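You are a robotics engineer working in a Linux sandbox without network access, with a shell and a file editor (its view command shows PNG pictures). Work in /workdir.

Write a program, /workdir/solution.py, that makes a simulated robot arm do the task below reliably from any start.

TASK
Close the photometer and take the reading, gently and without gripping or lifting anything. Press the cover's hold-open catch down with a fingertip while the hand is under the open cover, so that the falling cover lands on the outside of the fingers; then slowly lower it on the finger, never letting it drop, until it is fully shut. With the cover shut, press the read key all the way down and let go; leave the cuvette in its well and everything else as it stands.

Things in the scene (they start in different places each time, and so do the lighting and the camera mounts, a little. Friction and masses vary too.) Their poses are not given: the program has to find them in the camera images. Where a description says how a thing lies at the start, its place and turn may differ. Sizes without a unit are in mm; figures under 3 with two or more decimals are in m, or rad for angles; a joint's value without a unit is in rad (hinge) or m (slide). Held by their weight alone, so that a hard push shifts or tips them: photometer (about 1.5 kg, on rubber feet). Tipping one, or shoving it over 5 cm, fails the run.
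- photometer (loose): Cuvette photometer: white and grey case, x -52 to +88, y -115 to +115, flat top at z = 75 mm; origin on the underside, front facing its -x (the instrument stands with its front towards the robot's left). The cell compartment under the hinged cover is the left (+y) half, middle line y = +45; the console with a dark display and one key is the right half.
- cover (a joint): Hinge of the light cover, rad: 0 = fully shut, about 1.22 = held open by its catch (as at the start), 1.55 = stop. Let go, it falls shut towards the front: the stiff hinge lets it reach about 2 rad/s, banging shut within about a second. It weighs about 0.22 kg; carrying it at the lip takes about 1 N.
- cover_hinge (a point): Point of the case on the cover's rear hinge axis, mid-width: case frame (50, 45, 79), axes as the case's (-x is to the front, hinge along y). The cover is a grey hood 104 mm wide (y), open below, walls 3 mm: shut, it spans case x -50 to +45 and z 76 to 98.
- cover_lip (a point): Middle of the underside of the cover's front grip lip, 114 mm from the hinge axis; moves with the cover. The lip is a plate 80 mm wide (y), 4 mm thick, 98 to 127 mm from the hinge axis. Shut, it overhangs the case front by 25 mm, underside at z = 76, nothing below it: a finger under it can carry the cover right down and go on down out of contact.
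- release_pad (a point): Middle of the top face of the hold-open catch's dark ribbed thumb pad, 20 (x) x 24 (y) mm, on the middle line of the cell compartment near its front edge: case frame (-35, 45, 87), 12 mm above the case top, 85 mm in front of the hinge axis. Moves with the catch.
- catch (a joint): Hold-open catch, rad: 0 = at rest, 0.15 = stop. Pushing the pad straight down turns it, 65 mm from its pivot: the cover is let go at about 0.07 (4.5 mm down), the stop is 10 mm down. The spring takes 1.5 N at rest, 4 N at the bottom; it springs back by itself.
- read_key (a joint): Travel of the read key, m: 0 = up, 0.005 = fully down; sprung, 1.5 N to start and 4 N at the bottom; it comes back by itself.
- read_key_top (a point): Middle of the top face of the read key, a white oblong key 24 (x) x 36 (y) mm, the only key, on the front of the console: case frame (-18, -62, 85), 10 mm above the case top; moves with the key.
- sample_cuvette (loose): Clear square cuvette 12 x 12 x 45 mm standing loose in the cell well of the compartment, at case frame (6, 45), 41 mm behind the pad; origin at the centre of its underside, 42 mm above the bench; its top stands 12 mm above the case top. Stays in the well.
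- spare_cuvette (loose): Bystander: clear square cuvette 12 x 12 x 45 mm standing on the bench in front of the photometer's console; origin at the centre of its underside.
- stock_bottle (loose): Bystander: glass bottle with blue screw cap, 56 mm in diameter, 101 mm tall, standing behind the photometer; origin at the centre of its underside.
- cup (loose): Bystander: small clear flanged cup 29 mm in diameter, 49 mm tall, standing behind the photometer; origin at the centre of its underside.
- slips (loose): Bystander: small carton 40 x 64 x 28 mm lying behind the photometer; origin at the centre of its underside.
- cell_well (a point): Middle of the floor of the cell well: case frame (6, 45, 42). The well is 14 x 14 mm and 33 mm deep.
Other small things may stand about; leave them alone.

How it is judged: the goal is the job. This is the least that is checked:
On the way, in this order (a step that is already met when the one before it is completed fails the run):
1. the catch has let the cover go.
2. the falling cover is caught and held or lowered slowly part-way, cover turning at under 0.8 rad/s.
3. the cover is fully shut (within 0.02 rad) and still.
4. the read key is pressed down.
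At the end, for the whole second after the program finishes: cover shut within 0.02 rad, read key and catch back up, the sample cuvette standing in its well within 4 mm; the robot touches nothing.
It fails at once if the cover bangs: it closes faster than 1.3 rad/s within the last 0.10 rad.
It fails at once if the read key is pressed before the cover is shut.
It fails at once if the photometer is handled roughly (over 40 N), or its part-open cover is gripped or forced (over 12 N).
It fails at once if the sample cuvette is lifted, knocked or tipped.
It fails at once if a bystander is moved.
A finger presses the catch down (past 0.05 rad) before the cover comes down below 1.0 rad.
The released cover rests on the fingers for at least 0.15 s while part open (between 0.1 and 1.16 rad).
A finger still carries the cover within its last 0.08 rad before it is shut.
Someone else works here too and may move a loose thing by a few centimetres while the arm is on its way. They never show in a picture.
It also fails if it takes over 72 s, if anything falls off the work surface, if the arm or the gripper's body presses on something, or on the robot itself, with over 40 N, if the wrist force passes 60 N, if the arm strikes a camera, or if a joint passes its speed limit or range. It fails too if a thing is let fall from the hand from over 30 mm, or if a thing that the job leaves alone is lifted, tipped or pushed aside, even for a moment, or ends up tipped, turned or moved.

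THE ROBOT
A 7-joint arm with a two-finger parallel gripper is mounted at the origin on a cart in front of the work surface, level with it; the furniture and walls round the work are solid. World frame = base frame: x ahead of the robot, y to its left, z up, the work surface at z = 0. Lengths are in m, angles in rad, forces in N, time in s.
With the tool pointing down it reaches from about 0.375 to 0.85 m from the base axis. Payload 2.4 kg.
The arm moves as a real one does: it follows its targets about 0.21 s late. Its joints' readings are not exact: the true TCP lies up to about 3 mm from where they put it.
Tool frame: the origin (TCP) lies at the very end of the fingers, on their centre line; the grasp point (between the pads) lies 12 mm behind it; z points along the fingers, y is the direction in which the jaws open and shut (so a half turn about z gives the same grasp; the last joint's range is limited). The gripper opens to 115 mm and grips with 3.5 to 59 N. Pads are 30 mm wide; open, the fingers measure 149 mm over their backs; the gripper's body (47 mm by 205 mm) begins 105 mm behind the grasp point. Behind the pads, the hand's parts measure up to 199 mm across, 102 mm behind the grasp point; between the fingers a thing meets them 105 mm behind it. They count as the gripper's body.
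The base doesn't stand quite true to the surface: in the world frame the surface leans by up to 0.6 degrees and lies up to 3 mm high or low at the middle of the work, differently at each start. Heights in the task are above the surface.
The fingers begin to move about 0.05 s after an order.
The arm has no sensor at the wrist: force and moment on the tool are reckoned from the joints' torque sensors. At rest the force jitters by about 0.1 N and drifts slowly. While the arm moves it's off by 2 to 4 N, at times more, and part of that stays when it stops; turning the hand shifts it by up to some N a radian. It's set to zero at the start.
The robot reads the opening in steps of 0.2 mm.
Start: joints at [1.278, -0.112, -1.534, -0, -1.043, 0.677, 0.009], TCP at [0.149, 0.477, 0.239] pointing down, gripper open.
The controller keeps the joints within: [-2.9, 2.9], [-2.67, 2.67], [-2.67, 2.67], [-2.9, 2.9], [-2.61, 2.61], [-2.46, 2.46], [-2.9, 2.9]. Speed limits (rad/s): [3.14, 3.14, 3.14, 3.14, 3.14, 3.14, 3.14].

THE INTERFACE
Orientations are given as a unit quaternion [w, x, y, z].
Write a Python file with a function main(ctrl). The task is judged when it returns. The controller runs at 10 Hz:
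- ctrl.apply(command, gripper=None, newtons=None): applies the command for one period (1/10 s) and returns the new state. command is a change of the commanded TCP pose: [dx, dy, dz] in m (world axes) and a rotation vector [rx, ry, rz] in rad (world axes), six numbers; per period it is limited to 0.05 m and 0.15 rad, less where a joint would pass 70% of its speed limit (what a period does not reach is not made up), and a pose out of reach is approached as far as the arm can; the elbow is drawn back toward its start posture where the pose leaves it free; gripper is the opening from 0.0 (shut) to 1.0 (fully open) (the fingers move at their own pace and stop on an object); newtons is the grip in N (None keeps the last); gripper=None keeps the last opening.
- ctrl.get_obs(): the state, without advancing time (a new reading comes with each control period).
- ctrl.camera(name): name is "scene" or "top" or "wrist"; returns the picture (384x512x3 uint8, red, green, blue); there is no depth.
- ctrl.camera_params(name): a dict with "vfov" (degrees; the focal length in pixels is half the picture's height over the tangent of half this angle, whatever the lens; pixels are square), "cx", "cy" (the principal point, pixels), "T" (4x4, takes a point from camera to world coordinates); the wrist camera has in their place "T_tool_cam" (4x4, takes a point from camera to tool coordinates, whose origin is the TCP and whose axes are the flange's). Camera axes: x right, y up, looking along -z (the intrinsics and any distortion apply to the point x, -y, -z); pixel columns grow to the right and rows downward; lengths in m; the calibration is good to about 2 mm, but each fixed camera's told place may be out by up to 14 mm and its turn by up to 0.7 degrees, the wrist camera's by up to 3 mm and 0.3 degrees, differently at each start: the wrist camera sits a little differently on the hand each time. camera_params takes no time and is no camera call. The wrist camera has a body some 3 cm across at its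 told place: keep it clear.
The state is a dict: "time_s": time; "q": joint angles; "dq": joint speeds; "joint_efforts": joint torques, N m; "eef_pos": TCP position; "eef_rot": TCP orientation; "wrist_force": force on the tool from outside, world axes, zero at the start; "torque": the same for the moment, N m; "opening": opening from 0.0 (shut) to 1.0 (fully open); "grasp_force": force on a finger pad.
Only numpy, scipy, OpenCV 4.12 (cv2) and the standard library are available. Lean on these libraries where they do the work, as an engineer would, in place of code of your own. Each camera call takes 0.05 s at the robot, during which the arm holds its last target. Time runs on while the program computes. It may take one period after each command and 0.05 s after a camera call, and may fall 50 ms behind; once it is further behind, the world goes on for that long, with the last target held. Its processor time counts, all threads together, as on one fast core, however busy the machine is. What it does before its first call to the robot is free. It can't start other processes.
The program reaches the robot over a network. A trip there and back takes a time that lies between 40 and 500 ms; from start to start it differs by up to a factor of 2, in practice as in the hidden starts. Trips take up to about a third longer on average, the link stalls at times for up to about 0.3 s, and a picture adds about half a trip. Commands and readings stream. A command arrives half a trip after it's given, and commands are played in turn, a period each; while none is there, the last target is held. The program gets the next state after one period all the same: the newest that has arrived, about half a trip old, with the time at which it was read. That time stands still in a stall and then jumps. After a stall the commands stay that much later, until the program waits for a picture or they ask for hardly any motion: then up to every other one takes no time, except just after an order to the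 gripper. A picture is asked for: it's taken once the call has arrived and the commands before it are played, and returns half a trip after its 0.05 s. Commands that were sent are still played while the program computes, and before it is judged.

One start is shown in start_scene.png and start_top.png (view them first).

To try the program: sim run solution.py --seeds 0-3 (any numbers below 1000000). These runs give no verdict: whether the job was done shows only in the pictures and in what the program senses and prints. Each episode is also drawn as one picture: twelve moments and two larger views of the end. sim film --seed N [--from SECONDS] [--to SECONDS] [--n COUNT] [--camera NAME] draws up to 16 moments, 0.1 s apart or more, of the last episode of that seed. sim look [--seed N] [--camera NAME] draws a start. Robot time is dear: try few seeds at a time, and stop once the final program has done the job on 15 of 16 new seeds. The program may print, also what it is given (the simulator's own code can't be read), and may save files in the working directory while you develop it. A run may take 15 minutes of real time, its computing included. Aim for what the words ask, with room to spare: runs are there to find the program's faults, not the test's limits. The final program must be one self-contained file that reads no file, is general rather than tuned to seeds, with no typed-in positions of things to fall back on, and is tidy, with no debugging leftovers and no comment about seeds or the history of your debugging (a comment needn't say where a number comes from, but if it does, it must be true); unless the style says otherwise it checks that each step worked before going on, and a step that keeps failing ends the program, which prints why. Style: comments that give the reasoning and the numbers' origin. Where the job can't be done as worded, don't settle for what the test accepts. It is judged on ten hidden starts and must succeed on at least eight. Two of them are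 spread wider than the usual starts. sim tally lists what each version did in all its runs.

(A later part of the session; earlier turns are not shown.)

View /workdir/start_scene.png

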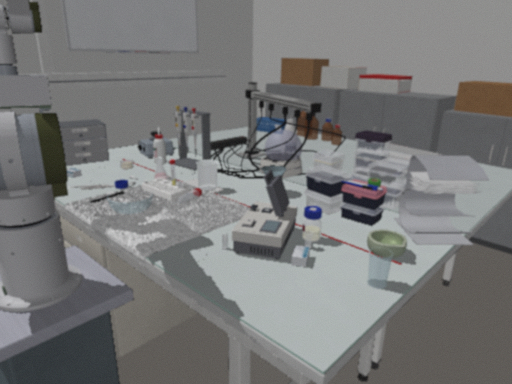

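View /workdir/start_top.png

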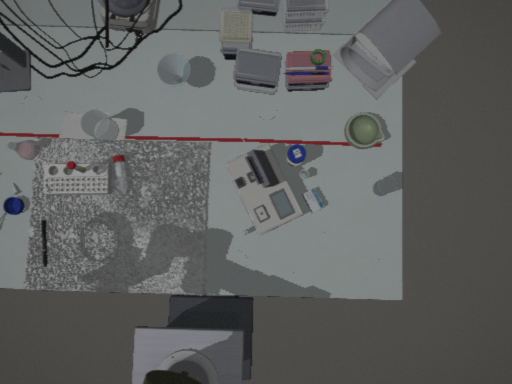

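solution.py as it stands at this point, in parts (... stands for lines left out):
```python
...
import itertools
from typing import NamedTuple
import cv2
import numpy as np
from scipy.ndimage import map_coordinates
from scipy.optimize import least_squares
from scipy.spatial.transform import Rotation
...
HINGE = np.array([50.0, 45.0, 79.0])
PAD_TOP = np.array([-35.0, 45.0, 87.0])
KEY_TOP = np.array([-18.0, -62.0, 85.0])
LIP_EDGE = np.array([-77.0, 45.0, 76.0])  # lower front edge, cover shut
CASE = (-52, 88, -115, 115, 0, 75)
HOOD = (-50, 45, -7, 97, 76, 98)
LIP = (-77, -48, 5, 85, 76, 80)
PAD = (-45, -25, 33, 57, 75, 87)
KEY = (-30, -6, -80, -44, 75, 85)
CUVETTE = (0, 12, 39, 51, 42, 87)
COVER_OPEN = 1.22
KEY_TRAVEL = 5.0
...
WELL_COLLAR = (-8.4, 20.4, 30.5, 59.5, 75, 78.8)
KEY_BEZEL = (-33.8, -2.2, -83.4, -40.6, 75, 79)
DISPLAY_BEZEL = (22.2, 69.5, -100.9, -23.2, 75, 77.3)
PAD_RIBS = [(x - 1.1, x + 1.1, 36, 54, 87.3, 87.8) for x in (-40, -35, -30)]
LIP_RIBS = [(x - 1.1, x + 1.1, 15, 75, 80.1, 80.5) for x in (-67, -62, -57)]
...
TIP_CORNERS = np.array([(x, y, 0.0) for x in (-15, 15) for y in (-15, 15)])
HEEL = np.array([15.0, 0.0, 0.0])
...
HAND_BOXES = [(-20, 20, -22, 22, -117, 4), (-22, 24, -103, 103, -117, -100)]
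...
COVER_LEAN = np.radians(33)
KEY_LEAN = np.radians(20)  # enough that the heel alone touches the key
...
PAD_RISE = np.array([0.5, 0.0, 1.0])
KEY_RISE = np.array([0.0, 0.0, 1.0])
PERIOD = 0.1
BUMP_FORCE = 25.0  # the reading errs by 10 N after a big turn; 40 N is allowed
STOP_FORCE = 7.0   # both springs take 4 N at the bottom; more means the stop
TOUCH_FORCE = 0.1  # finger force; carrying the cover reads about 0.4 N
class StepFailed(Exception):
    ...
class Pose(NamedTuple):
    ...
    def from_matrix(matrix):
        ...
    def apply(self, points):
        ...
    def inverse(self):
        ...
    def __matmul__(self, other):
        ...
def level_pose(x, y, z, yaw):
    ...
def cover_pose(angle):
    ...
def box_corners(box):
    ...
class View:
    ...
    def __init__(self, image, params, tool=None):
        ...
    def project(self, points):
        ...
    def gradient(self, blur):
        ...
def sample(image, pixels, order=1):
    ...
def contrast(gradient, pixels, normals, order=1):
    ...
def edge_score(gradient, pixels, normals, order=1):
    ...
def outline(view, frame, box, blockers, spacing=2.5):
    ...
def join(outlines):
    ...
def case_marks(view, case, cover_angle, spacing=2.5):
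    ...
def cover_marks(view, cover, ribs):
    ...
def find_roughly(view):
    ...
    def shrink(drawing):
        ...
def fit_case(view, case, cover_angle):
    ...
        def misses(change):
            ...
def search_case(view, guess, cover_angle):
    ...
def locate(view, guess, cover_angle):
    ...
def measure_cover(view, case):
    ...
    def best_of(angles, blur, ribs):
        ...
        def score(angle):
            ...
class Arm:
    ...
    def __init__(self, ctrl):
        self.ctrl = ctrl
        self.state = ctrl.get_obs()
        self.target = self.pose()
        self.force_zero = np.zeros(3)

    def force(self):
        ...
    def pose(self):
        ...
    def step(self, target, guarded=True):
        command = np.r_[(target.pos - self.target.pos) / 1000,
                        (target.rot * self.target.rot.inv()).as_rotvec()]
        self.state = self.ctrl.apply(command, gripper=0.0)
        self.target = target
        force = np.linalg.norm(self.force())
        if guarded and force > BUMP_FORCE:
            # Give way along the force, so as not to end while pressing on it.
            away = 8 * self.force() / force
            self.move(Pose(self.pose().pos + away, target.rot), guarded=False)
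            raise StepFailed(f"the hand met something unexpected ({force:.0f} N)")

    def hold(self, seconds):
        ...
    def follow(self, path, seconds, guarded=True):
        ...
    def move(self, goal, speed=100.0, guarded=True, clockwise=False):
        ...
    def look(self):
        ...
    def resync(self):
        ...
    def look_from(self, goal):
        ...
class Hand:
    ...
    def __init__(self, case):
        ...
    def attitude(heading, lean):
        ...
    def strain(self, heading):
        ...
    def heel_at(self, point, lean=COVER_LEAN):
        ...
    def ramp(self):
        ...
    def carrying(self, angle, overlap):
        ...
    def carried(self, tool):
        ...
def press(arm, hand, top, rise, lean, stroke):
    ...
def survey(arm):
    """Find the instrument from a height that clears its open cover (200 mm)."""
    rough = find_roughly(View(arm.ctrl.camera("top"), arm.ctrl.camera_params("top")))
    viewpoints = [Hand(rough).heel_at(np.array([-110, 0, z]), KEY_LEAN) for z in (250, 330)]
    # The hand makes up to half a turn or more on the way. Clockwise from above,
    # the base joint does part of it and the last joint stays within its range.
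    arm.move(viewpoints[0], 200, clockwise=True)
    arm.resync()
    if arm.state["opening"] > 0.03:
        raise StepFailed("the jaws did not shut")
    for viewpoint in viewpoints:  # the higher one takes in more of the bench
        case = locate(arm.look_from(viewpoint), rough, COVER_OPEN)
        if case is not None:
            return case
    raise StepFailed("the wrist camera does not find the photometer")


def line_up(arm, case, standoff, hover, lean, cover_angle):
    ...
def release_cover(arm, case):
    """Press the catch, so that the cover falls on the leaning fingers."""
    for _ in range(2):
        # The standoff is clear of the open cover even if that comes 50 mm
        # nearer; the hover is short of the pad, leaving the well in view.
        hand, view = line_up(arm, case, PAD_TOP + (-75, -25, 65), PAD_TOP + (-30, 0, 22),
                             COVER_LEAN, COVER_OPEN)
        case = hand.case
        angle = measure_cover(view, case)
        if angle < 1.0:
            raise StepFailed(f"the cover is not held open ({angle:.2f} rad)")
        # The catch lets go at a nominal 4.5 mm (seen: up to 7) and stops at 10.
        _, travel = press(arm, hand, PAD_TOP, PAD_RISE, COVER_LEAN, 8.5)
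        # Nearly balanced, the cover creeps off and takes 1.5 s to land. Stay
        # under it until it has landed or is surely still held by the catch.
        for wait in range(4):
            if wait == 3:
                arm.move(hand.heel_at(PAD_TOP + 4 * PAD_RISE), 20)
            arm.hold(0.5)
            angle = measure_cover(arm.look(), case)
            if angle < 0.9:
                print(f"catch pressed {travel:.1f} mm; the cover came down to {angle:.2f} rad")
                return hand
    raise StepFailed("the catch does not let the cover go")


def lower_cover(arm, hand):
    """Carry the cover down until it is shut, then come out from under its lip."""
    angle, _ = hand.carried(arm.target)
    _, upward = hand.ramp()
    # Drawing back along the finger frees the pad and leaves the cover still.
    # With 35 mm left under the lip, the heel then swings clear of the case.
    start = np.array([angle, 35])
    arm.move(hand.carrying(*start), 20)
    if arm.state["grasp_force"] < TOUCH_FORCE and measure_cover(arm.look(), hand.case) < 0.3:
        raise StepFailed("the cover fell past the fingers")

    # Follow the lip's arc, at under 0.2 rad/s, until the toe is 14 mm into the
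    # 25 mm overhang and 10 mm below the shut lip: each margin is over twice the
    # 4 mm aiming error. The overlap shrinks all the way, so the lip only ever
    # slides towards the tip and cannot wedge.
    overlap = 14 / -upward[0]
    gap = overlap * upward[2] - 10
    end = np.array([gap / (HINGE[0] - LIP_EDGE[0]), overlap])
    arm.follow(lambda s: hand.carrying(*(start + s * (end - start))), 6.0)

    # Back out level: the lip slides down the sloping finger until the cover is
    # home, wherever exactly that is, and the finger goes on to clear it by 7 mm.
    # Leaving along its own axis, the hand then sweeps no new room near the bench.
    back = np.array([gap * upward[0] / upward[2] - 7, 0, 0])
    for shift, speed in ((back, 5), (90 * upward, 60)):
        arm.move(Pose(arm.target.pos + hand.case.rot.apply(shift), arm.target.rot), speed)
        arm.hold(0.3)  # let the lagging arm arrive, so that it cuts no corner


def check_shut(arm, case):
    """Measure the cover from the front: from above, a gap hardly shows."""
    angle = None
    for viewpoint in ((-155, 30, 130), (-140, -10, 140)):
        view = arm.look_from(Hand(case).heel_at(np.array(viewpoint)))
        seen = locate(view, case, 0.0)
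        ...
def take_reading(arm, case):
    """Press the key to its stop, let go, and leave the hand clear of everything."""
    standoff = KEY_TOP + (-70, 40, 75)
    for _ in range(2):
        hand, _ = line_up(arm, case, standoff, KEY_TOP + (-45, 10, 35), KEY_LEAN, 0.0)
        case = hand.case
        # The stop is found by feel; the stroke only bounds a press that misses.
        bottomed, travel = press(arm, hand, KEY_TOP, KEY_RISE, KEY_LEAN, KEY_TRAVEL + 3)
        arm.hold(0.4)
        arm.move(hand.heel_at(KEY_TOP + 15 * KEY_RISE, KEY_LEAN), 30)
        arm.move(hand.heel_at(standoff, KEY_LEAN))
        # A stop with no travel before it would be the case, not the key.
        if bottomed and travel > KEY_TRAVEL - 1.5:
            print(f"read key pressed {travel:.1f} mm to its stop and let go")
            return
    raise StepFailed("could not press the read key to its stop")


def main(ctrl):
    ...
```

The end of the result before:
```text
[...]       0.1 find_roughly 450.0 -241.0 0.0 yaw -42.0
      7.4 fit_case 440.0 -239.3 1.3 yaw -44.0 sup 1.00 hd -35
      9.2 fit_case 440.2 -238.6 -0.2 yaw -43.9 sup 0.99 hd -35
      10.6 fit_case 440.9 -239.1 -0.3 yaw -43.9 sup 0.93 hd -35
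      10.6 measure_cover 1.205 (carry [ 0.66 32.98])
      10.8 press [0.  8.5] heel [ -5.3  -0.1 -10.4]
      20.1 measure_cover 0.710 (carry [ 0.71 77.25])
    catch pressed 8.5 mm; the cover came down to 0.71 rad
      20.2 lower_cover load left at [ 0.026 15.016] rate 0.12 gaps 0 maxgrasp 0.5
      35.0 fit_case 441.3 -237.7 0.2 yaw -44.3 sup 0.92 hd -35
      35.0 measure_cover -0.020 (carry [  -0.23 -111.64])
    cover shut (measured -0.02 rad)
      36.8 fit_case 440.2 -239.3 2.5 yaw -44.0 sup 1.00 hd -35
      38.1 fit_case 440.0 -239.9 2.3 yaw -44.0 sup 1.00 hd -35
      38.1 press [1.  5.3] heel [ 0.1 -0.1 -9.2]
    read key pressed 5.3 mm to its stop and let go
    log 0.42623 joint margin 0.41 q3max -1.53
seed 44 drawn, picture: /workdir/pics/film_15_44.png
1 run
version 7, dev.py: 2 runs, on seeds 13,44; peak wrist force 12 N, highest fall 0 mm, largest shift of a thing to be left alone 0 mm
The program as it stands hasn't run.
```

```bash
cd /workdir; python3 - <<'E'
s=open('solution.py').read()
def rep(a,b):
    global s
    assert s.count(a)==1,a
    s=s.replace(a,b)
rep('''    if arm.state["grasp_force"] < TOUCH_FORCE and measure_cover(arm.look(), hand.case) < 0.3:
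        raise StepFailed("the cover fell past the fingers")
''','')
rep('''so that it cuts no corner
''','''so that it cuts no corner

    # The load must have left the finger where the cover is shut. On this slope
    # the aiming error alone can make that read up to about 0.07 rad.
    angle, overlap = hand.carried(arm.last_loaded)
    if angle > 0.15:
        raise StepFailed(f"the cover left the fingers early, at {angle:.2f} rad")
    print(f"cover carried down to {angle:.2f} rad, its lip {overlap:.0f} mm from the fingertip")
''')
rep('''        self.force_zero = np.zeros(3)
''','''        self.force_zero = np.zeros(3)
        self.last_loaded = self.pose()  # where the fingers last felt a load
''')
rep('''        self.target = target
''','''        self.target = target
        if self.state["grasp_force"] > TOUCH_FORCE:
            self.last_loaded = self.pose()
''')
rep('''    for _ in range(2):
        # The standoff''','''    # The catch lets go at a nominal 4.5 mm but was seen to need up to about 8,
    # so go nearly to its stop at 10, and right to it on a second try.
    for stroke in (9.5, 13):
        # The standoff''')
rep("        # The catch lets go at a nominal 4.5 mm (seen: up to 7) and stops at 10.\n","")
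rep("COVER_LEAN, 8.5)","COVER_LEAN, stroke)")
rep("up to half a turn or more","up to about half a turn")
open('solution.py','w').write(s)
E
sed -n '1,75p;285,600p' solution.py; sim run solution.py --seeds 1000-1003
```

```text
"""Close the photometer's cover on the fingers, then press its read key.

The jaws stay shut, so the fingers act as one blunt stick. It leans out over
the instrument's front: the lower edge of its tip (the "heel") presses the
catch, and the cover's lip lands on its upper side. The hand then draws back
and follows the lip's arc until the case takes the cover over.

The top camera finds the instrument roughly. Every contact is aimed with the
wrist camera, from close by and just beforehand: that cancels most of the arm's
own error and notices an instrument that someone has moved meanwhile.

Lengths are in mm (converted at the controller), angles in rad, forces in N.
"""
import itertools
from typing import NamedTuple

import cv2
import numpy as np
from scipy.ndimage import map_coordinates
from scipy.optimize import least_squares
from scipy.spatial.transform import Rotation

# The instrument in the case frame. A box is (x0, x1, y0, y1, z0, z1).
# From the task's description:
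HINGE = np.array([50.0, 45.0, 79.0])
PAD_TOP = np.array([-35.0, 45.0, 87.0])
KEY_TOP = np.array([-18.0, -62.0, 85.0])
LIP_EDGE = np.array([-77.0, 45.0, 76.0])  # lower front edge, cover shut
CASE = (-52, 88, -115, 115, 0, 75)
HOOD = (-50, 45, -7, 97, 76, 98)
LIP = (-77, -48, 5, 85, 76, 80)
PAD = (-45, -25, 33, 57, 75, 87)
KEY = (-30, -6, -80, -44, 75, 85)
CUVETTE = (0, 12, 39, 51, 42, 87)
COVER_OPEN = 1.22
KEY_TRAVEL = 5.0
# Dark marks, measured in wrist pictures taken from several directions:
WELL_COLLAR = (-8.4, 20.4, 30.5, 59.5, 75, 78.8)
KEY_BEZEL = (-33.8, -2.2, -83.4, -40.6, 75, 79)
DISPLAY_BEZEL = (22.2, 69.5, -100.9, -23.2, 75, 77.3)
PAD_RIBS = [(x - 1.1, x + 1.1, 36, 54, 87.3, 87.8) for x in (-40, -35, -30)]
LIP_RIBS = [(x - 1.1, x + 1.1, 15, 75, 80.1, 80.5) for x in (-67, -62, -57)]

# The shut fingers in the tool frame: 30 mm wide by the task's description, and
# about as thick at the tip in the wrist picture. The camera is on the -x side.
TIP_CORNERS = np.array([(x, y, 0.0) for x in (-15, 15) for y in (-15, 15)])
HEEL = np.array([15.0, 0.0, 0.0])
# What the hand hides from the wrist camera, with a margin for the mount's error.
HAND_BOXES = [(-20, 20, -22, 22, -117, 4), (-22, 24, -103, 103, -117, -100)]

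# Lean from the vertical while handling the cover. More upright, the finger
# becomes a steep wedge under the lip and its tip comes down to the cuvette's
# top; flatter, the cover falls further and the hand reaches out among the
# glassware. The jaws lie along the hinge, which keeps the wide body high.
COVER_LEAN = np.radians(33)
KEY_LEAN = np.radians(20)  # enough that the heel alone touches the key

# The buttons' lines of travel per mm of height. The pad swings forward as it
# sinks, about half as far, judging by its drag on a fingertip that went straight
# down. Following it keeps the sideways push on the loose instrument small.
PAD_RISE = np.array([0.5, 0.0, 1.0])
KEY_RISE = np.array([0.0, 0.0, 1.0])

PERIOD = 0.1
BUMP_FORCE = 25.0  # the reading errs by 10 N after a big turn; 40 N is allowed
STOP_FORCE = 7.0   # both springs take 4 N at the bottom; more means the stop
TOUCH_FORCE = 0.1  # finger force; carrying the cover reads about 0.4 N


class StepFailed(Exception):
    """A step could not be done; the text says why."""


class Pose(NamedTuple):
    """A rigid transform from a local frame to its parent."""
    """Case pose from a wrist picture, or None if the model does not fit it."""
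    case, support = fit_case(view, guess, cover_angle)
    if support < 0.8:
        case, support = fit_case(view, search_case(view, guess, cover_angle), cover_angle)
    # Bench, arm and camera may each be 3 mm out in height; more is a false fit.
    return case if support > 0.6 and abs(case.pos[2]) < 12 else None


def measure_cover(view, case):
    """The opening at which the cover's model best fits the picture."""
    def best_of(angles, blur, ribs):
        gradient = view.gradient(blur)

        def score(angle):
            cover = case @ cover_pose(angle)
            points, normals = cover_marks(view, cover, ribs)
            if len(points) < 15:
                return 0.0
            return edge_score(gradient, view.project(cover.apply(points)), normals)

        return max(angles, key=score)

    # The hood's silhouette is unambiguous; the thin ribs then add precision.
    rough = best_of(np.arange(0, 1.55, 0.025), 2.5, [])
    return best_of(rough + np.arange(-0.1, 0.101, 0.005), 1.0, LIP_RIBS)


# ---------------------------------------------------------------- moving

class Arm:
    """Absolute, force-guarded moves on top of the controller's relative ones."""

    def __init__(self, ctrl):
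        self.ctrl = ctrl
        self.state = ctrl.get_obs()
        self.target = self.pose()
        self.force_zero = np.zeros(3)
        self.last_loaded = self.pose()  # where the fingers last felt a load

    def force(self):
        return self.state["wrist_force"] - self.force_zero

    def pose(self):
        return Pose(1000 * np.array(self.state["eef_pos"]),
                    Rotation.from_quat(np.roll(self.state["eef_rot"], -1)))

    def step(self, target, guarded=True):
        command = np.r_[(target.pos - self.target.pos) / 1000,
                        (target.rot * self.target.rot.inv()).as_rotvec()]
        self.state = self.ctrl.apply(command, gripper=0.0)
        self.target = target
        if self.state["grasp_force"] > TOUCH_FORCE:
            self.last_loaded = self.pose()
        force = np.linalg.norm(self.force())
        if guarded and force > BUMP_FORCE:
            # Give way along the force, so as not to end while pressing on it.
            away = 8 * self.force() / force
            self.move(Pose(self.pose().pos + away, target.rot), guarded=False)
            raise StepFailed(f"the hand met something unexpected ({force:.0f} N)")

    def hold(self, seconds):
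        for _ in range(round(seconds / PERIOD)):
            self.step(self.target)

    def follow(self, path, seconds, guarded=True):
        """Run along path(0..1), easing in and out."""
        for phase in np.linspace(0, np.pi, int(np.ceil(seconds / PERIOD)) + 1)[1:]:
            self.step(path((1 - np.cos(phase)) / 2), guarded)

    def move(self, goal, speed=100.0, guarded=True, clockwise=False):
        """Straight move at a mean speed in mm/s. Turning at 0.6 rad/s keeps the
        joints far from the speed at which the controller drops motion."""
        start = self.target
        shift, turn = goal.pos - start.pos, (goal.rot * start.rot.inv()).as_rotvec()
        if clockwise and turn[2] > 0:
            turn *= 1 - 2 * np.pi / np.linalg.norm(turn)
        seconds = max(np.linalg.norm(shift) / speed, np.linalg.norm(turn) / 0.6, 0.4)
        self.follow(lambda s: Pose(start.pos + s * shift, Rotation.from_rotvec(s * turn) * start.rot),
                    seconds, guarded)

    def look(self):
        """Wrist picture with the arm at rest, so that the pose belongs to it."""
        self.hold(0.6)  # about three times the arm's lag
        image = self.ctrl.camera("wrist")
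        self.state = self.ctrl.get_obs()
        return View(image, self.ctrl.camera_params("wrist"), self.pose())

    def resync(self):
        """The controller's own target cannot be read, and the arm starts some
        mm below it. Given time to creep through its joints' friction, an arm in
        free air comes to rest on it, which resets our running sum of commands."""
        self.hold(1.2)
        self.target = self.pose()

    def look_from(self, goal):
        """Move to a pose in free air, check that the arm got there, and look."""
        for _ in range(3):
            self.move(goal)
            view = self.look()
            if np.linalg.norm(self.pose().pos - goal.pos) < 8:
                self.force_zero = np.array(self.state["wrist_force"])
                return view
            self.resync()
        raise StepFailed("the arm cannot reach the pose it needs")


class Hand:
    """Hand poses for one place of the instrument, given in the case frame."""

    def __init__(self, case):
        self.case = case
        # Heading relative to the case. It is never square, so that the lip
        # rides on one finger's outer edge and not across both soft pads. It
        # swings further only to spare the arm a folded or stretched posture.
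        self.heading = min(np.radians([12, -12, 20, -20, 28, -28, 35, -35]), key=self.strain)

    @staticmethod
    def attitude(heading, lean):
        """Fingers down and towards the case's rear, camera on their upper side."""
        return Rotation.from_euler("ZY", [heading, np.pi - lean])

    def strain(self, heading):
        """How far the wrist ends up outside 400..800 mm from the base axis. An
        arm model fitted to the joint readings puts the wrist 370 mm behind the
        TCP, and the elbow's limits near 230 and 890 mm."""
        wrist = LIP_EDGE + self.attitude(heading, COVER_LEAN).apply([0, 0, -370])
        radius = np.linalg.norm(self.case.apply(wrist)[:2])
        return max(400 - radius, radius - 800, 0)

    def heel_at(self, point, lean=COVER_LEAN):
        attitude = self.attitude(self.heading, lean)
        return self.case @ Pose(point - attitude.apply(HEEL), attitude)

    def ramp(self):
        """The finger edge that carries the lip, seen along the hinge: its end
        (the "toe") relative to the heel, and its direction up the finger."""
        attitude = self.attitude(self.heading, COVER_LEAN)
        corners = attitude.apply(TIP_CORNERS - HEEL) * (1, 0, 1)
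        upward = attitude.apply([0, 0, -1]) * (1, 0, 1)
        return corners[corners[:, 0].argmax()], upward / np.linalg.norm(upward)

    def carrying(self, angle, overlap):
        """The pose that holds the cover at an angle, its lip resting `overlap`
        mm up the finger from the toe."""
        toe, upward = self.ramp()
        return self.heel_at(cover_pose(angle).apply(LIP_EDGE) - overlap * upward - toe)

    def carried(self, tool):
        """The inverse of carrying(): (angle, overlap) for a pose of the tool."""
        return least_squares(lambda x: self.carrying(*x).pos - tool.pos, [0.6, 60]).x


def press(arm, hand, top, rise, lean, stroke):
    """Creep down the line top + height * rise until the button's stop is felt
    or it has gone down by `stroke`. Returns (stop felt, mm it went down).

    The stroke counts from the first touch, as the camera's height for a button
    can be 4 mm out. The fingers' own force shows the touch: it is zero in air."""
    arm.move(hand.heel_at(top + 9 * rise, lean), 40)
    # At 3 mm/s the lag of arm and link, some 0.3 s, lets the target run on by
    # 1 mm, which was measured to add about 4 N. The wrist force's error depends
    # on the way the joints turn, so its zero is taken during this same descent.
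    in_air, touch_height, travel = [arm.force()[2]], None, 0.0
    for height in np.arange(9, -stroke - 8, -3 * PERIOD):
        before = arm.state["time_s"]
        arm.step(hand.heel_at(top + height * rise, lean))
        while arm.state["time_s"] == before:  # link stalled: don't press blind
            arm.hold(PERIOD)
        if touch_height is not None:
            travel = touch_height - arm.pose().pos[2]
        elif arm.state["grasp_force"] > TOUCH_FORCE:
            touch_height = arm.pose().pos[2]
        elif height > 0:
            in_air.append(arm.force()[2])
        if arm.force()[2] - np.median(in_air[-10:]) > STOP_FORCE:
            return True, travel
        if travel > stroke:
            break
    return False, travel


# ---------------------------------------------------------------- the job

def survey(arm):
    """Find the instrument from a height that clears its open cover (200 mm)."""
    rough = find_roughly(View(arm.ctrl.camera("top"), arm.ctrl.camera_params("top")))
    viewpoints = [Hand(rough).heel_at(np.array([-110, 0, z]), KEY_LEAN) for z in (250, 330)]
    # The hand makes up to about half a turn on the way. Clockwise from above,
    # the base joint does part of it and the last joint stays within its range.
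    arm.move(viewpoints[0], 200, clockwise=True)
    arm.resync()
    if arm.state["opening"] > 0.03:
        raise StepFailed("the jaws did not shut")
    for viewpoint in viewpoints:  # the higher one takes in more of the bench
        case = locate(arm.look_from(viewpoint), rough, COVER_OPEN)
        if case is not None:
            return case
    raise StepFailed("the wrist camera does not find the photometer")


def line_up(arm, case, standoff, hover, lean, cover_angle):
    """Bring the heel to `hover` by way of `standoff`, measuring the instrument
    from both. If it has moved in between, draw back and start again."""
    for _ in range(4):
        for point in (standoff, hover):
            view = arm.look_from(Hand(case).heel_at(point, lean))
            seen = locate(view, case, cover_angle)
            if seen is None:
                break
            shift = np.linalg.norm(seen.apply(hover) - case.apply(hover))
            case = seen
            if shift > 6:  # more than the errors of two views explain
                break
        else:
            return Hand(case), view
    raise StepFailed("cannot get a steady fix on the photometer")


def release_cover(arm, case):
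    """Press the catch, so that the cover falls on the leaning fingers."""
    # The catch lets go at a nominal 4.5 mm but was seen to need up to about 8,
    # so go nearly to its stop at 10, and right to it on a second try.
    for stroke in (9.5, 13):
        # The standoff is clear of the open cover even if that comes 50 mm
        # nearer; the hover is short of the pad, leaving the well in view.
        hand, view = line_up(arm, case, PAD_TOP + (-75, -25, 65), PAD_TOP + (-30, 0, 22),
                             COVER_LEAN, COVER_OPEN)
        case = hand.case
        angle = measure_cover(view, case)
        if angle < 1.0:
            raise StepFailed(f"the cover is not held open ({angle:.2f} rad)")
        _, travel = press(arm, hand, PAD_TOP, PAD_RISE, COVER_LEAN, stroke)
        # Nearly balanced, the cover creeps off and takes 1.5 s to land. Stay
        # under it until it has landed or is surely still held by the catch.
        for wait in range(4):
            if wait == 3:
                arm.move(hand.heel_at(PAD_TOP + 4 * PAD_RISE), 20)
            arm.hold(0.5)
            angle = measure_cover(arm.look(), case)
            if angle < 0.9:
                print(f"catch pressed {travel:.1f} mm; the cover came down to {angle:.2f} rad")
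                return hand
    raise StepFailed("the catch does not let the cover go")


def lower_cover(arm, hand):
    """Carry the cover down until it is shut, then come out from under its lip."""
    angle, _ = hand.carried(arm.target)
    _, upward = hand.ramp()
    # Drawing back along the finger frees the pad and leaves the cover still.
    # With 35 mm left under the lip, the heel then swings clear of the case.
    start = np.array([angle, 35])
    arm.move(hand.carrying(*start), 20)

    # Follow the lip's arc, at under 0.2 rad/s, until the toe is 14 mm into the
    # 25 mm overhang and 10 mm below the shut lip: each margin is over twice the
    # 4 mm aiming error. The overlap shrinks all the way, so the lip only ever
    # slides towards the tip and cannot wedge.
    overlap = 14 / -upward[0]
    gap = overlap * upward[2] - 10
    end = np.array([gap / (HINGE[0] - LIP_EDGE[0]), overlap])
    arm.follow(lambda s: hand.carrying(*(start + s * (end - start))), 6.0)

    # Back out level: the lip slides down the sloping finger until the cover is
    # home, wherever exactly that is, and the finger goes on to clear it by 7 mm.
    # Leaving along its own axis, the hand then sweeps no new room near the bench.
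    back = np.array([gap * upward[0] / upward[2] - 7, 0, 0])
    for shift, speed in ((back, 5), (90 * upward, 60)):
        arm.move(Pose(arm.target.pos + hand.case.rot.apply(shift), arm.target.rot), speed)
        arm.hold(0.3)  # let the lagging arm arrive, so that it cuts no corner

    # The load must have left the finger where the cover is shut. On this slope
    # the aiming error alone can make that read up to about 0.07 rad.
    angle, overlap = hand.carried(arm.last_loaded)
    if angle > 0.15:
        raise StepFailed(f"the cover left the fingers early, at {angle:.2f} rad")
    print(f"cover carried down to {angle:.2f} rad, its lip {overlap:.0f} mm from the fingertip")


def check_shut(arm, case):
    """Measure the cover from the front: from above, a gap hardly shows."""
    angle = None
    for viewpoint in ((-155, 30, 130), (-140, -10, 140)):
        view = arm.look_from(Hand(case).heel_at(np.array(viewpoint)))
        seen = locate(view, case, 0.0)
        if seen is not None:
            case, angle = seen, measure_cover(view, seen)
            if angle < 0.04:  # the 0.02 rad allowed plus the measurement's error
                print(f"cover shut (measured {angle:.2f} rad)")
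                return case
    raise StepFailed("lost sight of the photometer" if angle is None
                     else f"the cover is not shut ({angle:.2f} rad)")


def take_reading(arm, case):
    """Press the key to its stop, let go, and leave the hand clear of everything."""
    standoff = KEY_TOP + (-70, 40, 75)
    for _ in range(2):
        hand, _ = line_up(arm, case, standoff, KEY_TOP + (-45, 10, 35), KEY_LEAN, 0.0)
        case = hand.case
        # The stop is found by feel; the stroke only bounds a press that misses.
        bottomed, travel = press(arm, hand, KEY_TOP, KEY_RISE, KEY_LEAN, KEY_TRAVEL + 3)
        arm.hold(0.4)
        arm.move(hand.heel_at(KEY_TOP + 15 * KEY_RISE, KEY_LEAN), 30)
        arm.move(hand.heel_at(standoff, KEY_LEAN))
        # A stop with no travel before it would be the case, not the key.
        if bottomed and travel > KEY_TRAVEL - 1.5:
            print(f"read key pressed {travel:.1f} mm to its stop and let go")
            return
    raise StepFailed("could not press the read key to its stop")


def main(ctrl):
    arm = Arm(ctrl)
    try:
        hand = release_cover(arm, survey(arm))
seed 1000: ran (50.18 s, 0.91 s of it while the program computed)
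  peaks (forces smoothed over 0.04 s; joint_speed as a share of its limit): {'wrist_N': 12.76, 'joint_speed': 0.17}
  printed:
    catch pressed 9.7 mm; the cover came down to 0.65 rad
    cover carried down to 0.00 rad, its lip 12 mm from the fingertip
    cover shut (measured 0.00 rad)
    read key pressed 5.4 mm to its stop and let go
seed 1001: ran (47.48 s, 0.85 s of it while the program computed)
  peaks (forces smoothed over 0.04 s; joint_speed as a share of its limit): {'wrist_N': 12.78, 'joint_speed': 0.34}
  printed:
    catch pressed 9.6 mm; the cover came down to 0.71 rad
    cover carried down to 0.08 rad, its lip 22 mm from the fingertip
    cover shut (measured -0.01 rad)
    read key pressed 5.4 mm to its stop and let go
seed 1002: ran (50.83 s, 1.23 s of it while the program computed)
  peaks (forces smoothed over 0.04 s; joint_speed as a share of its limit): {'wrist_N': 12.37, 'joint_speed': 0.17}
  printed:
    catch pressed 9.7 mm; the cover came down to 0.64 rad
    cover carried down to 0.03 rad, its lip 16 mm from the fingertip
    cover shut (measured -0.01 rad)
    read key pressed 5.3 mm to its stop and let go
seed 1003: ran (46.81 s, 0.93 s of it while the program computed)
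  peaks (forces smoothed over 0.04 s; joint_speed as a share of its limit): {'wrist_N': 13.72, 'joint_speed': 0.24}
  printed:
    catch pressed 9.6 mm; the cover came down to 0.66 rad
    cover carried down to 0.04 rad, its lip 18 mm from the fingertip
    cover shut (measured -0.01 rad)
    read key pressed 5.3 mm to its stop and let go
seed 1000 drawn, picture: /workdir/pics/film_19_1000.png
seed 1001 drawn, picture: /workdir/pics/film_19_1001.png
seed 1002 drawn, picture: /workdir/pics/film_19_1002.png
seed 1003 drawn, picture: /workdir/pics/film_19_1003.png
4 run
```

```bash
cd /workdir; sed -i 's/read up to about 0.07 rad/read up to about 0.1 rad/' solution.py; sim run solution.py --seeds 1004-1009 | grep -v drawn; sim film --seed 1001 --from 17 --to 32 --n 16 --camera wrist; cp pics/$(ls -t pics | head -1) z.png
```

View /workdir/z.png

View /workdir/pics/film_19_1000.png

```text
seed 1004: ran (49.93 s, 1.25 s of it while the program computed)
  peaks (forces smoothed over 0.04 s; joint_speed as a share of its limit): {'wrist_N': 11.34, 'joint_speed': 0.49}
  printed:
    catch pressed 9.5 mm; the cover came down to 0.63 rad
    cover carried down to 0.05 rad, its lip 20 mm from the fingertip
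    cover shut (measured 0.01 rad)
    read key pressed 5.3 mm to its stop and let go
seed 1005: ran (48.98 s, 1.27 s of it while the program computed)
  peaks (forces smoothed over 0.04 s; joint_speed as a share of its limit): {'wrist_N': 10.98, 'joint_speed': 0.21}
  printed:
    catch pressed 9.5 mm; the cover came down to 0.67 rad
    cover carried down to -0.01 rad, its lip 10 mm from the fingertip
    cover shut (measured 0.01 rad)
    read key pressed 5.4 mm to its stop and let go
seed 1006: ran (47.26 s, 0.89 s of it while the program computed)
  peaks (forces smoothed over 0.04 s; joint_speed as a share of its limit): {'wrist_N': 11.42, 'joint_speed': 0.16}
  printed:
    catch pressed 9.6 mm; the cover came down to 0.69 rad
    cover carried down to 0.01 rad, its lip 13 mm from the fingertip
    cover shut (measured 0.00 rad)
    read key pressed 5.3 mm to its stop and let go
seed 1007: ran (49.12 s, 1.22 s of it while the program computed)
  peaks (forces smoothed over 0.04 s; joint_speed as a share of its limit): {'wrist_N': 11.71, 'joint_speed': 0.2}
  printed:
    catch pressed 9.7 mm; the cover came down to 0.66 rad
    cover carried down to -0.01 rad, its lip 11 mm from the fingertip
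    cover shut (measured -0.01 rad)
    read key pressed 5.3 mm to its stop and let go
seed 1008: ran (49.19 s, 1.18 s of it while the program computed)
  peaks (forces smoothed over 0.04 s; joint_speed as a share of its limit): {'wrist_N': 11.8, 'joint_speed': 0.18}
  printed:
    catch pressed 9.6 mm; the cover came down to 0.65 rad
    cover carried down to 0.02 rad, its lip 15 mm from the fingertip
    cover shut (measured 0.01 rad)
    read key pressed 5.4 mm to its stop and let go
seed 1009: ran (46.53 s, 1.28 s of it while the program computed)
  peaks (forces smoothed over 0.04 s; joint_speed as a share of its limit): {'wrist_N': 11.27, 'joint_speed': 0.16}
  printed:
    catch pressed 9.6 mm; the cover came down to 0.67 rad
    cover carried down to 0.06 rad, its lip 21 mm from the fingertip
    cover shut (measured 0.02 rad)
    read key pressed 5.3 mm to its stop and let go
6 run
picture: /workdir/pics/part_3_1001.png
```

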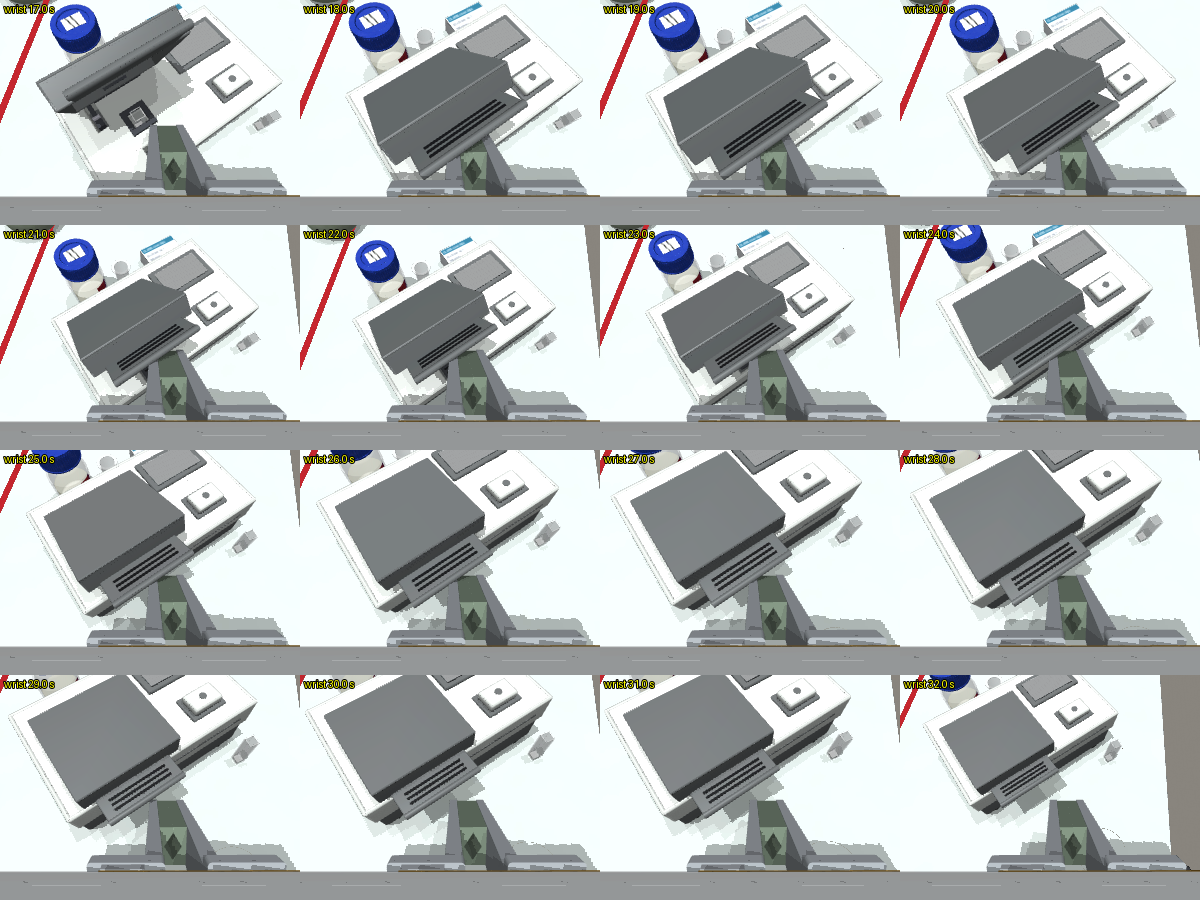

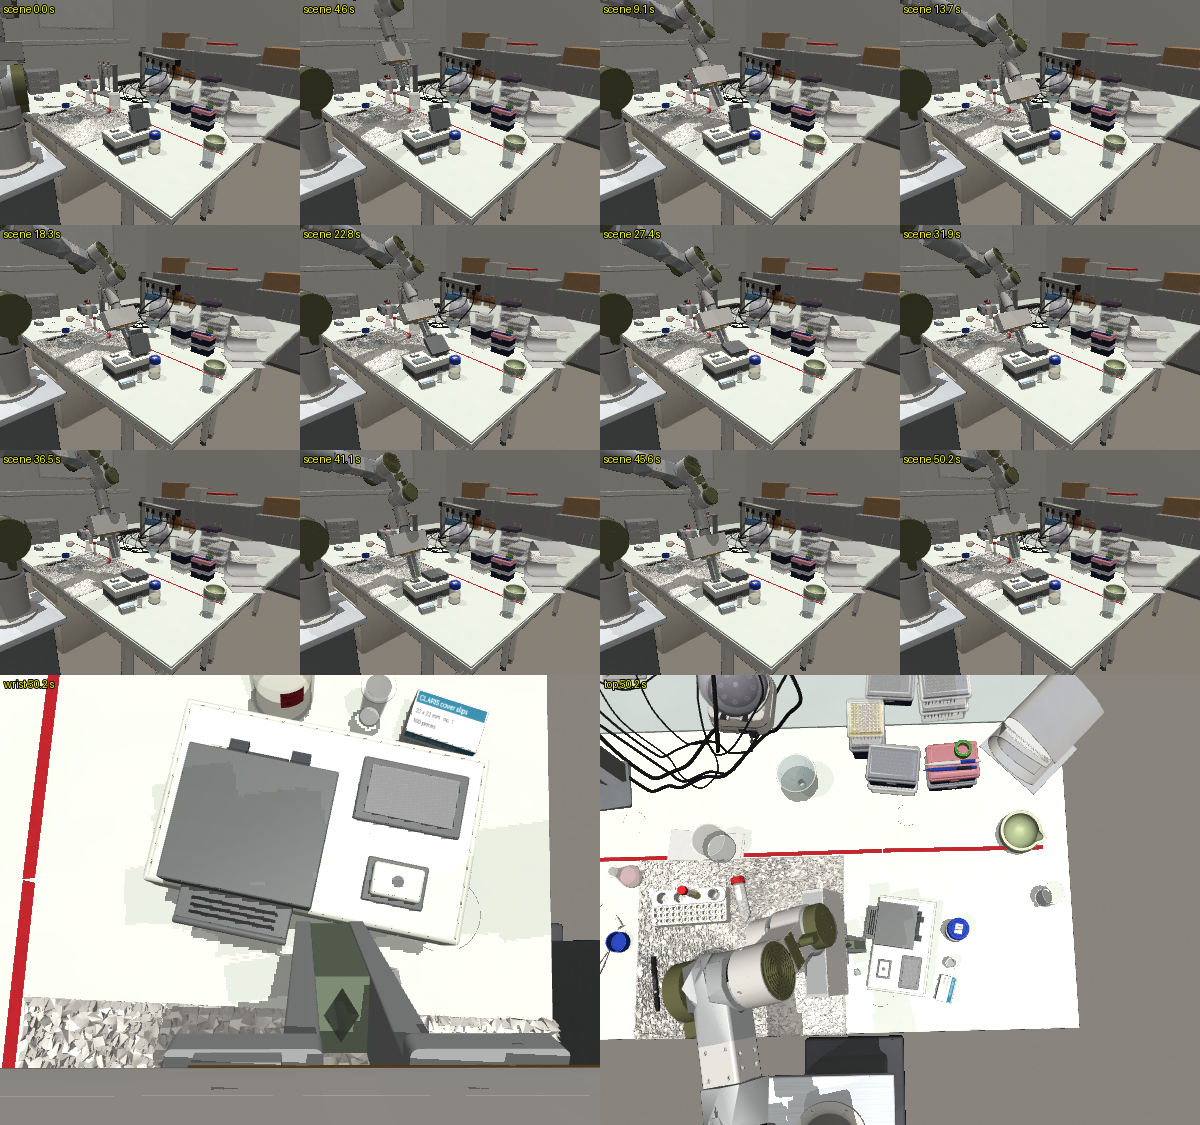

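```bash
cd /workdir; sim film --seed 1004 --from 2.5 --to 8 --n 8 --camera scene; cp pics/$(ls -t pics | head -1) z.png
```

View /workdir/z.png

```text
picture: /workdir/pics/part_4_1004.png
```

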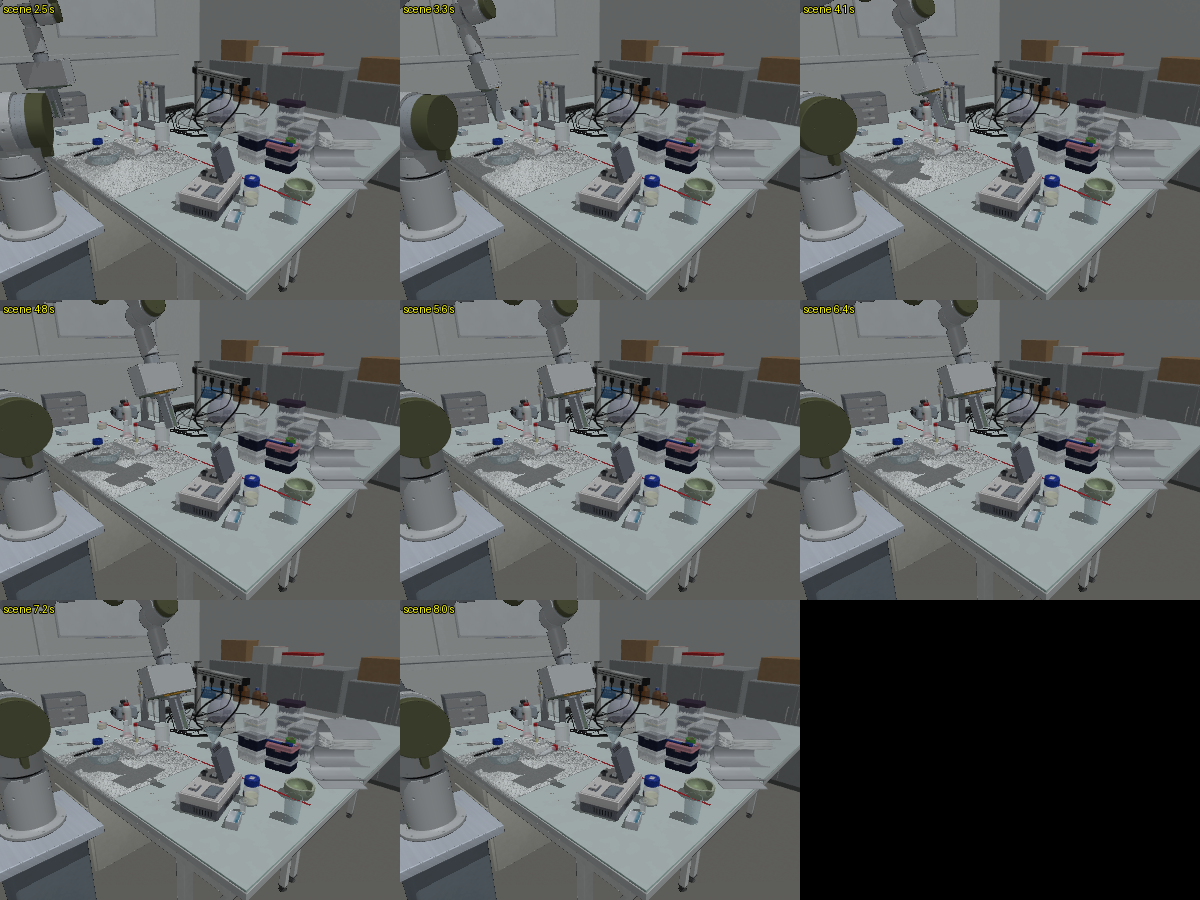

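```bash
cd /workdir; python3 - <<'E'
s=open('solution.py').read()
def rep(a,b):
    global s
    assert s.count(a)==1,a
    s=s.replace(a,b)
rep(", guarded=True, clockwise=False):",", guarded=True):")
rep("""        if clockwise and turn[2] > 0:
            turn *= 1 - 2 * np.pi / np.linalg.norm(turn)
""","")
rep("    def look(self):",'''    def swing(self, goal):
        """Long move on an arc about the base. A straight line would fold the arm
        up close to its own shoulder, and the hand's turn of about half a circle
        could go the way for which the last joint has no range."""
        start = self.target
        sweep = np.arctan2(goal.pos[1], goal.pos[0]) - np.arctan2(start.pos[1], start.pos[0])
        end = level_pose(0, 0, 0, -sweep) @ goal  # what is left once the base has turned
        shift, turn = end.pos - start.pos, (end.rot * start.rot.inv()).as_rotvec()
        # 5 s keeps a 2 rad sweep or turn under 0.7 rad/s.
        self.follow(lambda s: level_pose(0, 0, 0, s * sweep)
                    @ Pose(start.pos + s * shift, Rotation.from_rotvec(s * turn) * start.rot), 5.0)

    def look(self):''')
rep("""    # The hand makes up to about half a turn on the way. Clockwise from above,
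    # the base joint does part of it and the last joint stays within its range.
    arm.move(viewpoints[0], 200, clockwise=True)
""","    arm.swing(viewpoints[0])\n")
open('solution.py','w').write(s)
E
sim run solution.py --seeds 2000-2003 | grep -v drawn
```

```text
seed 2000: ran (50.88 s, 1.23 s of it while the program computed)
  peaks (forces smoothed over 0.04 s; joint_speed as a share of its limit): {'wrist_N': 11.05, 'joint_speed': 0.15}
  printed:
    catch pressed 9.5 mm; the cover came down to 0.63 rad
    cover carried down to 0.01 rad, its lip 14 mm from the fingertip
    cover shut (measured -0.02 rad)
    read key pressed 5.4 mm to its stop and let go
seed 2001: ran (50.18 s, 1.16 s of it while the program computed)
  peaks (forces smoothed over 0.04 s; joint_speed as a share of its limit): {'wrist_N': 10.17, 'joint_speed': 0.27}
  printed:
    catch pressed 9.7 mm; the cover came down to 0.62 rad
    cover carried down to 0.04 rad, its lip 17 mm from the fingertip
    cover shut (measured -0.02 rad)
    read key pressed 5.4 mm to its stop and let go
seed 2002: ran (49.86 s, 1.21 s of it while the program computed)
  peaks (forces smoothed over 0.04 s; joint_speed as a share of its limit): {'wrist_N': 11.37, 'joint_speed': 0.16}
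  printed:
    catch pressed 9.6 mm; the cover came down to 0.62 rad
    cover carried down to 0.01 rad, its lip 13 mm from the fingertip
    cover shut (measured -0.01 rad)
    read key pressed 5.5 mm to its stop and let go
seed 2003: ran (47.8 s, 0.86 s of it while the program computed)
  peaks (forces smoothed over 0.04 s; joint_speed as a share of its limit): {'wrist_N': 13.95, 'joint_speed': 0.28}
  printed:
    catch pressed 9.7 mm; the cover came down to 0.71 rad
    cover carried down to 0.04 rad, its lip 16 mm from the fingertip
    cover shut (measured -0.02 rad)
    read key pressed 5.2 mm to its stop and let go
4 run
```

```bash
cd /workdir; sim run solution.py --seeds 2004-2009 | grep -v drawn; sim tally | tail -3
```

```text
seed 2004: ran (48.13 s, 0.89 s of it while the program computed)
  peaks (forces smoothed over 0.04 s; joint_speed as a share of its limit): {'wrist_N': 11.67, 'joint_speed': 0.28}
  printed:
    catch pressed 9.7 mm; the cover came down to 0.67 rad
    cover carried down to 0.01 rad, its lip 14 mm from the fingertip
    cover shut (measured -0.01 rad)
    read key pressed 5.3 mm to its stop and let go
seed 2005: ran (49.33 s, 1.18 s of it while the program computed)
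  peaks (forces smoothed over 0.04 s; joint_speed as a share of its limit): {'wrist_N': 12.54, 'joint_speed': 0.27}
  printed:
    catch pressed 9.5 mm; the cover came down to 0.65 rad
    cover carried down to 0.02 rad, its lip 15 mm from the fingertip
    cover shut (measured -0.00 rad)
    read key pressed 5.4 mm to its stop and let go
seed 2006: ran (48.78 s, 1.18 s of it while the program computed)
  peaks (forces smoothed over 0.04 s; joint_speed as a share of its limit): {'wrist_N': 11.47, 'joint_speed': 0.17}
  printed:
    catch pressed 9.7 mm; the cover came down to 0.65 rad
    cover carried down to 0.04 rad, its lip 19 mm from the fingertip
    cover shut (measured -0.00 rad)
    read key pressed 5.3 mm to its stop and let go
seed 2007: ran (47.93 s, 0.85 s of it while the program computed)
  peaks (forces smoothed over 0.04 s; joint_speed as a share of its limit): {'wrist_N': 11.89, 'joint_speed': 0.23}
  printed:
    catch pressed 9.7 mm; the cover came down to 0.65 rad
    cover carried down to 0.05 rad, its lip 20 mm from the fingertip
    cover shut (measured -0.00 rad)
    read key pressed 5.4 mm to its stop and let go
seed 2008: ran (48.42 s, 0.88 s of it while the program computed)
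  peaks (forces smoothed over 0.04 s; joint_speed as a share of its limit): {'wrist_N': 11.07, 'joint_speed': 0.16}
  printed:
    catch pressed 9.5 mm; the cover came down to 0.64 rad
    cover carried down to 0.06 rad, its lip 22 mm from the fingertip
    cover shut (measured -0.01 rad)
    read key pressed 5.4 mm to its stop and let go
seed 2009: ran (48.98 s, 1.16 s of it while the program computed)
  peaks (forces smoothed over 0.04 s; joint_speed as a share of its limit): {'wrist_N': 11.5, 'joint_speed': 0.17}
  printed:
    catch pressed 9.6 mm; the cover came down to 0.61 rad
    cover carried down to 0.05 rad, its lip 21 mm from the fingertip
    cover shut (measured -0.01 rad)
    read key pressed 5.3 mm to its stop and let go
6 run
version 8, solution.py: 4 runs, on seeds 1000-1003; peak wrist force 14 N, highest fall 0 mm, largest shift of a thing to be left alone 0 mm
version 9, solution.py: 6 runs, on seeds 1004-1009; peak wrist force 12 N, highest fall 0 mm, largest shift of a thing to be left alone 2 mm
version 10, solution.py as it stands: 10 runs, on seeds 2000-2009; peak wrist force 14 N, highest fall 0 mm, largest shift of a thing to be left alone 1 mm
```

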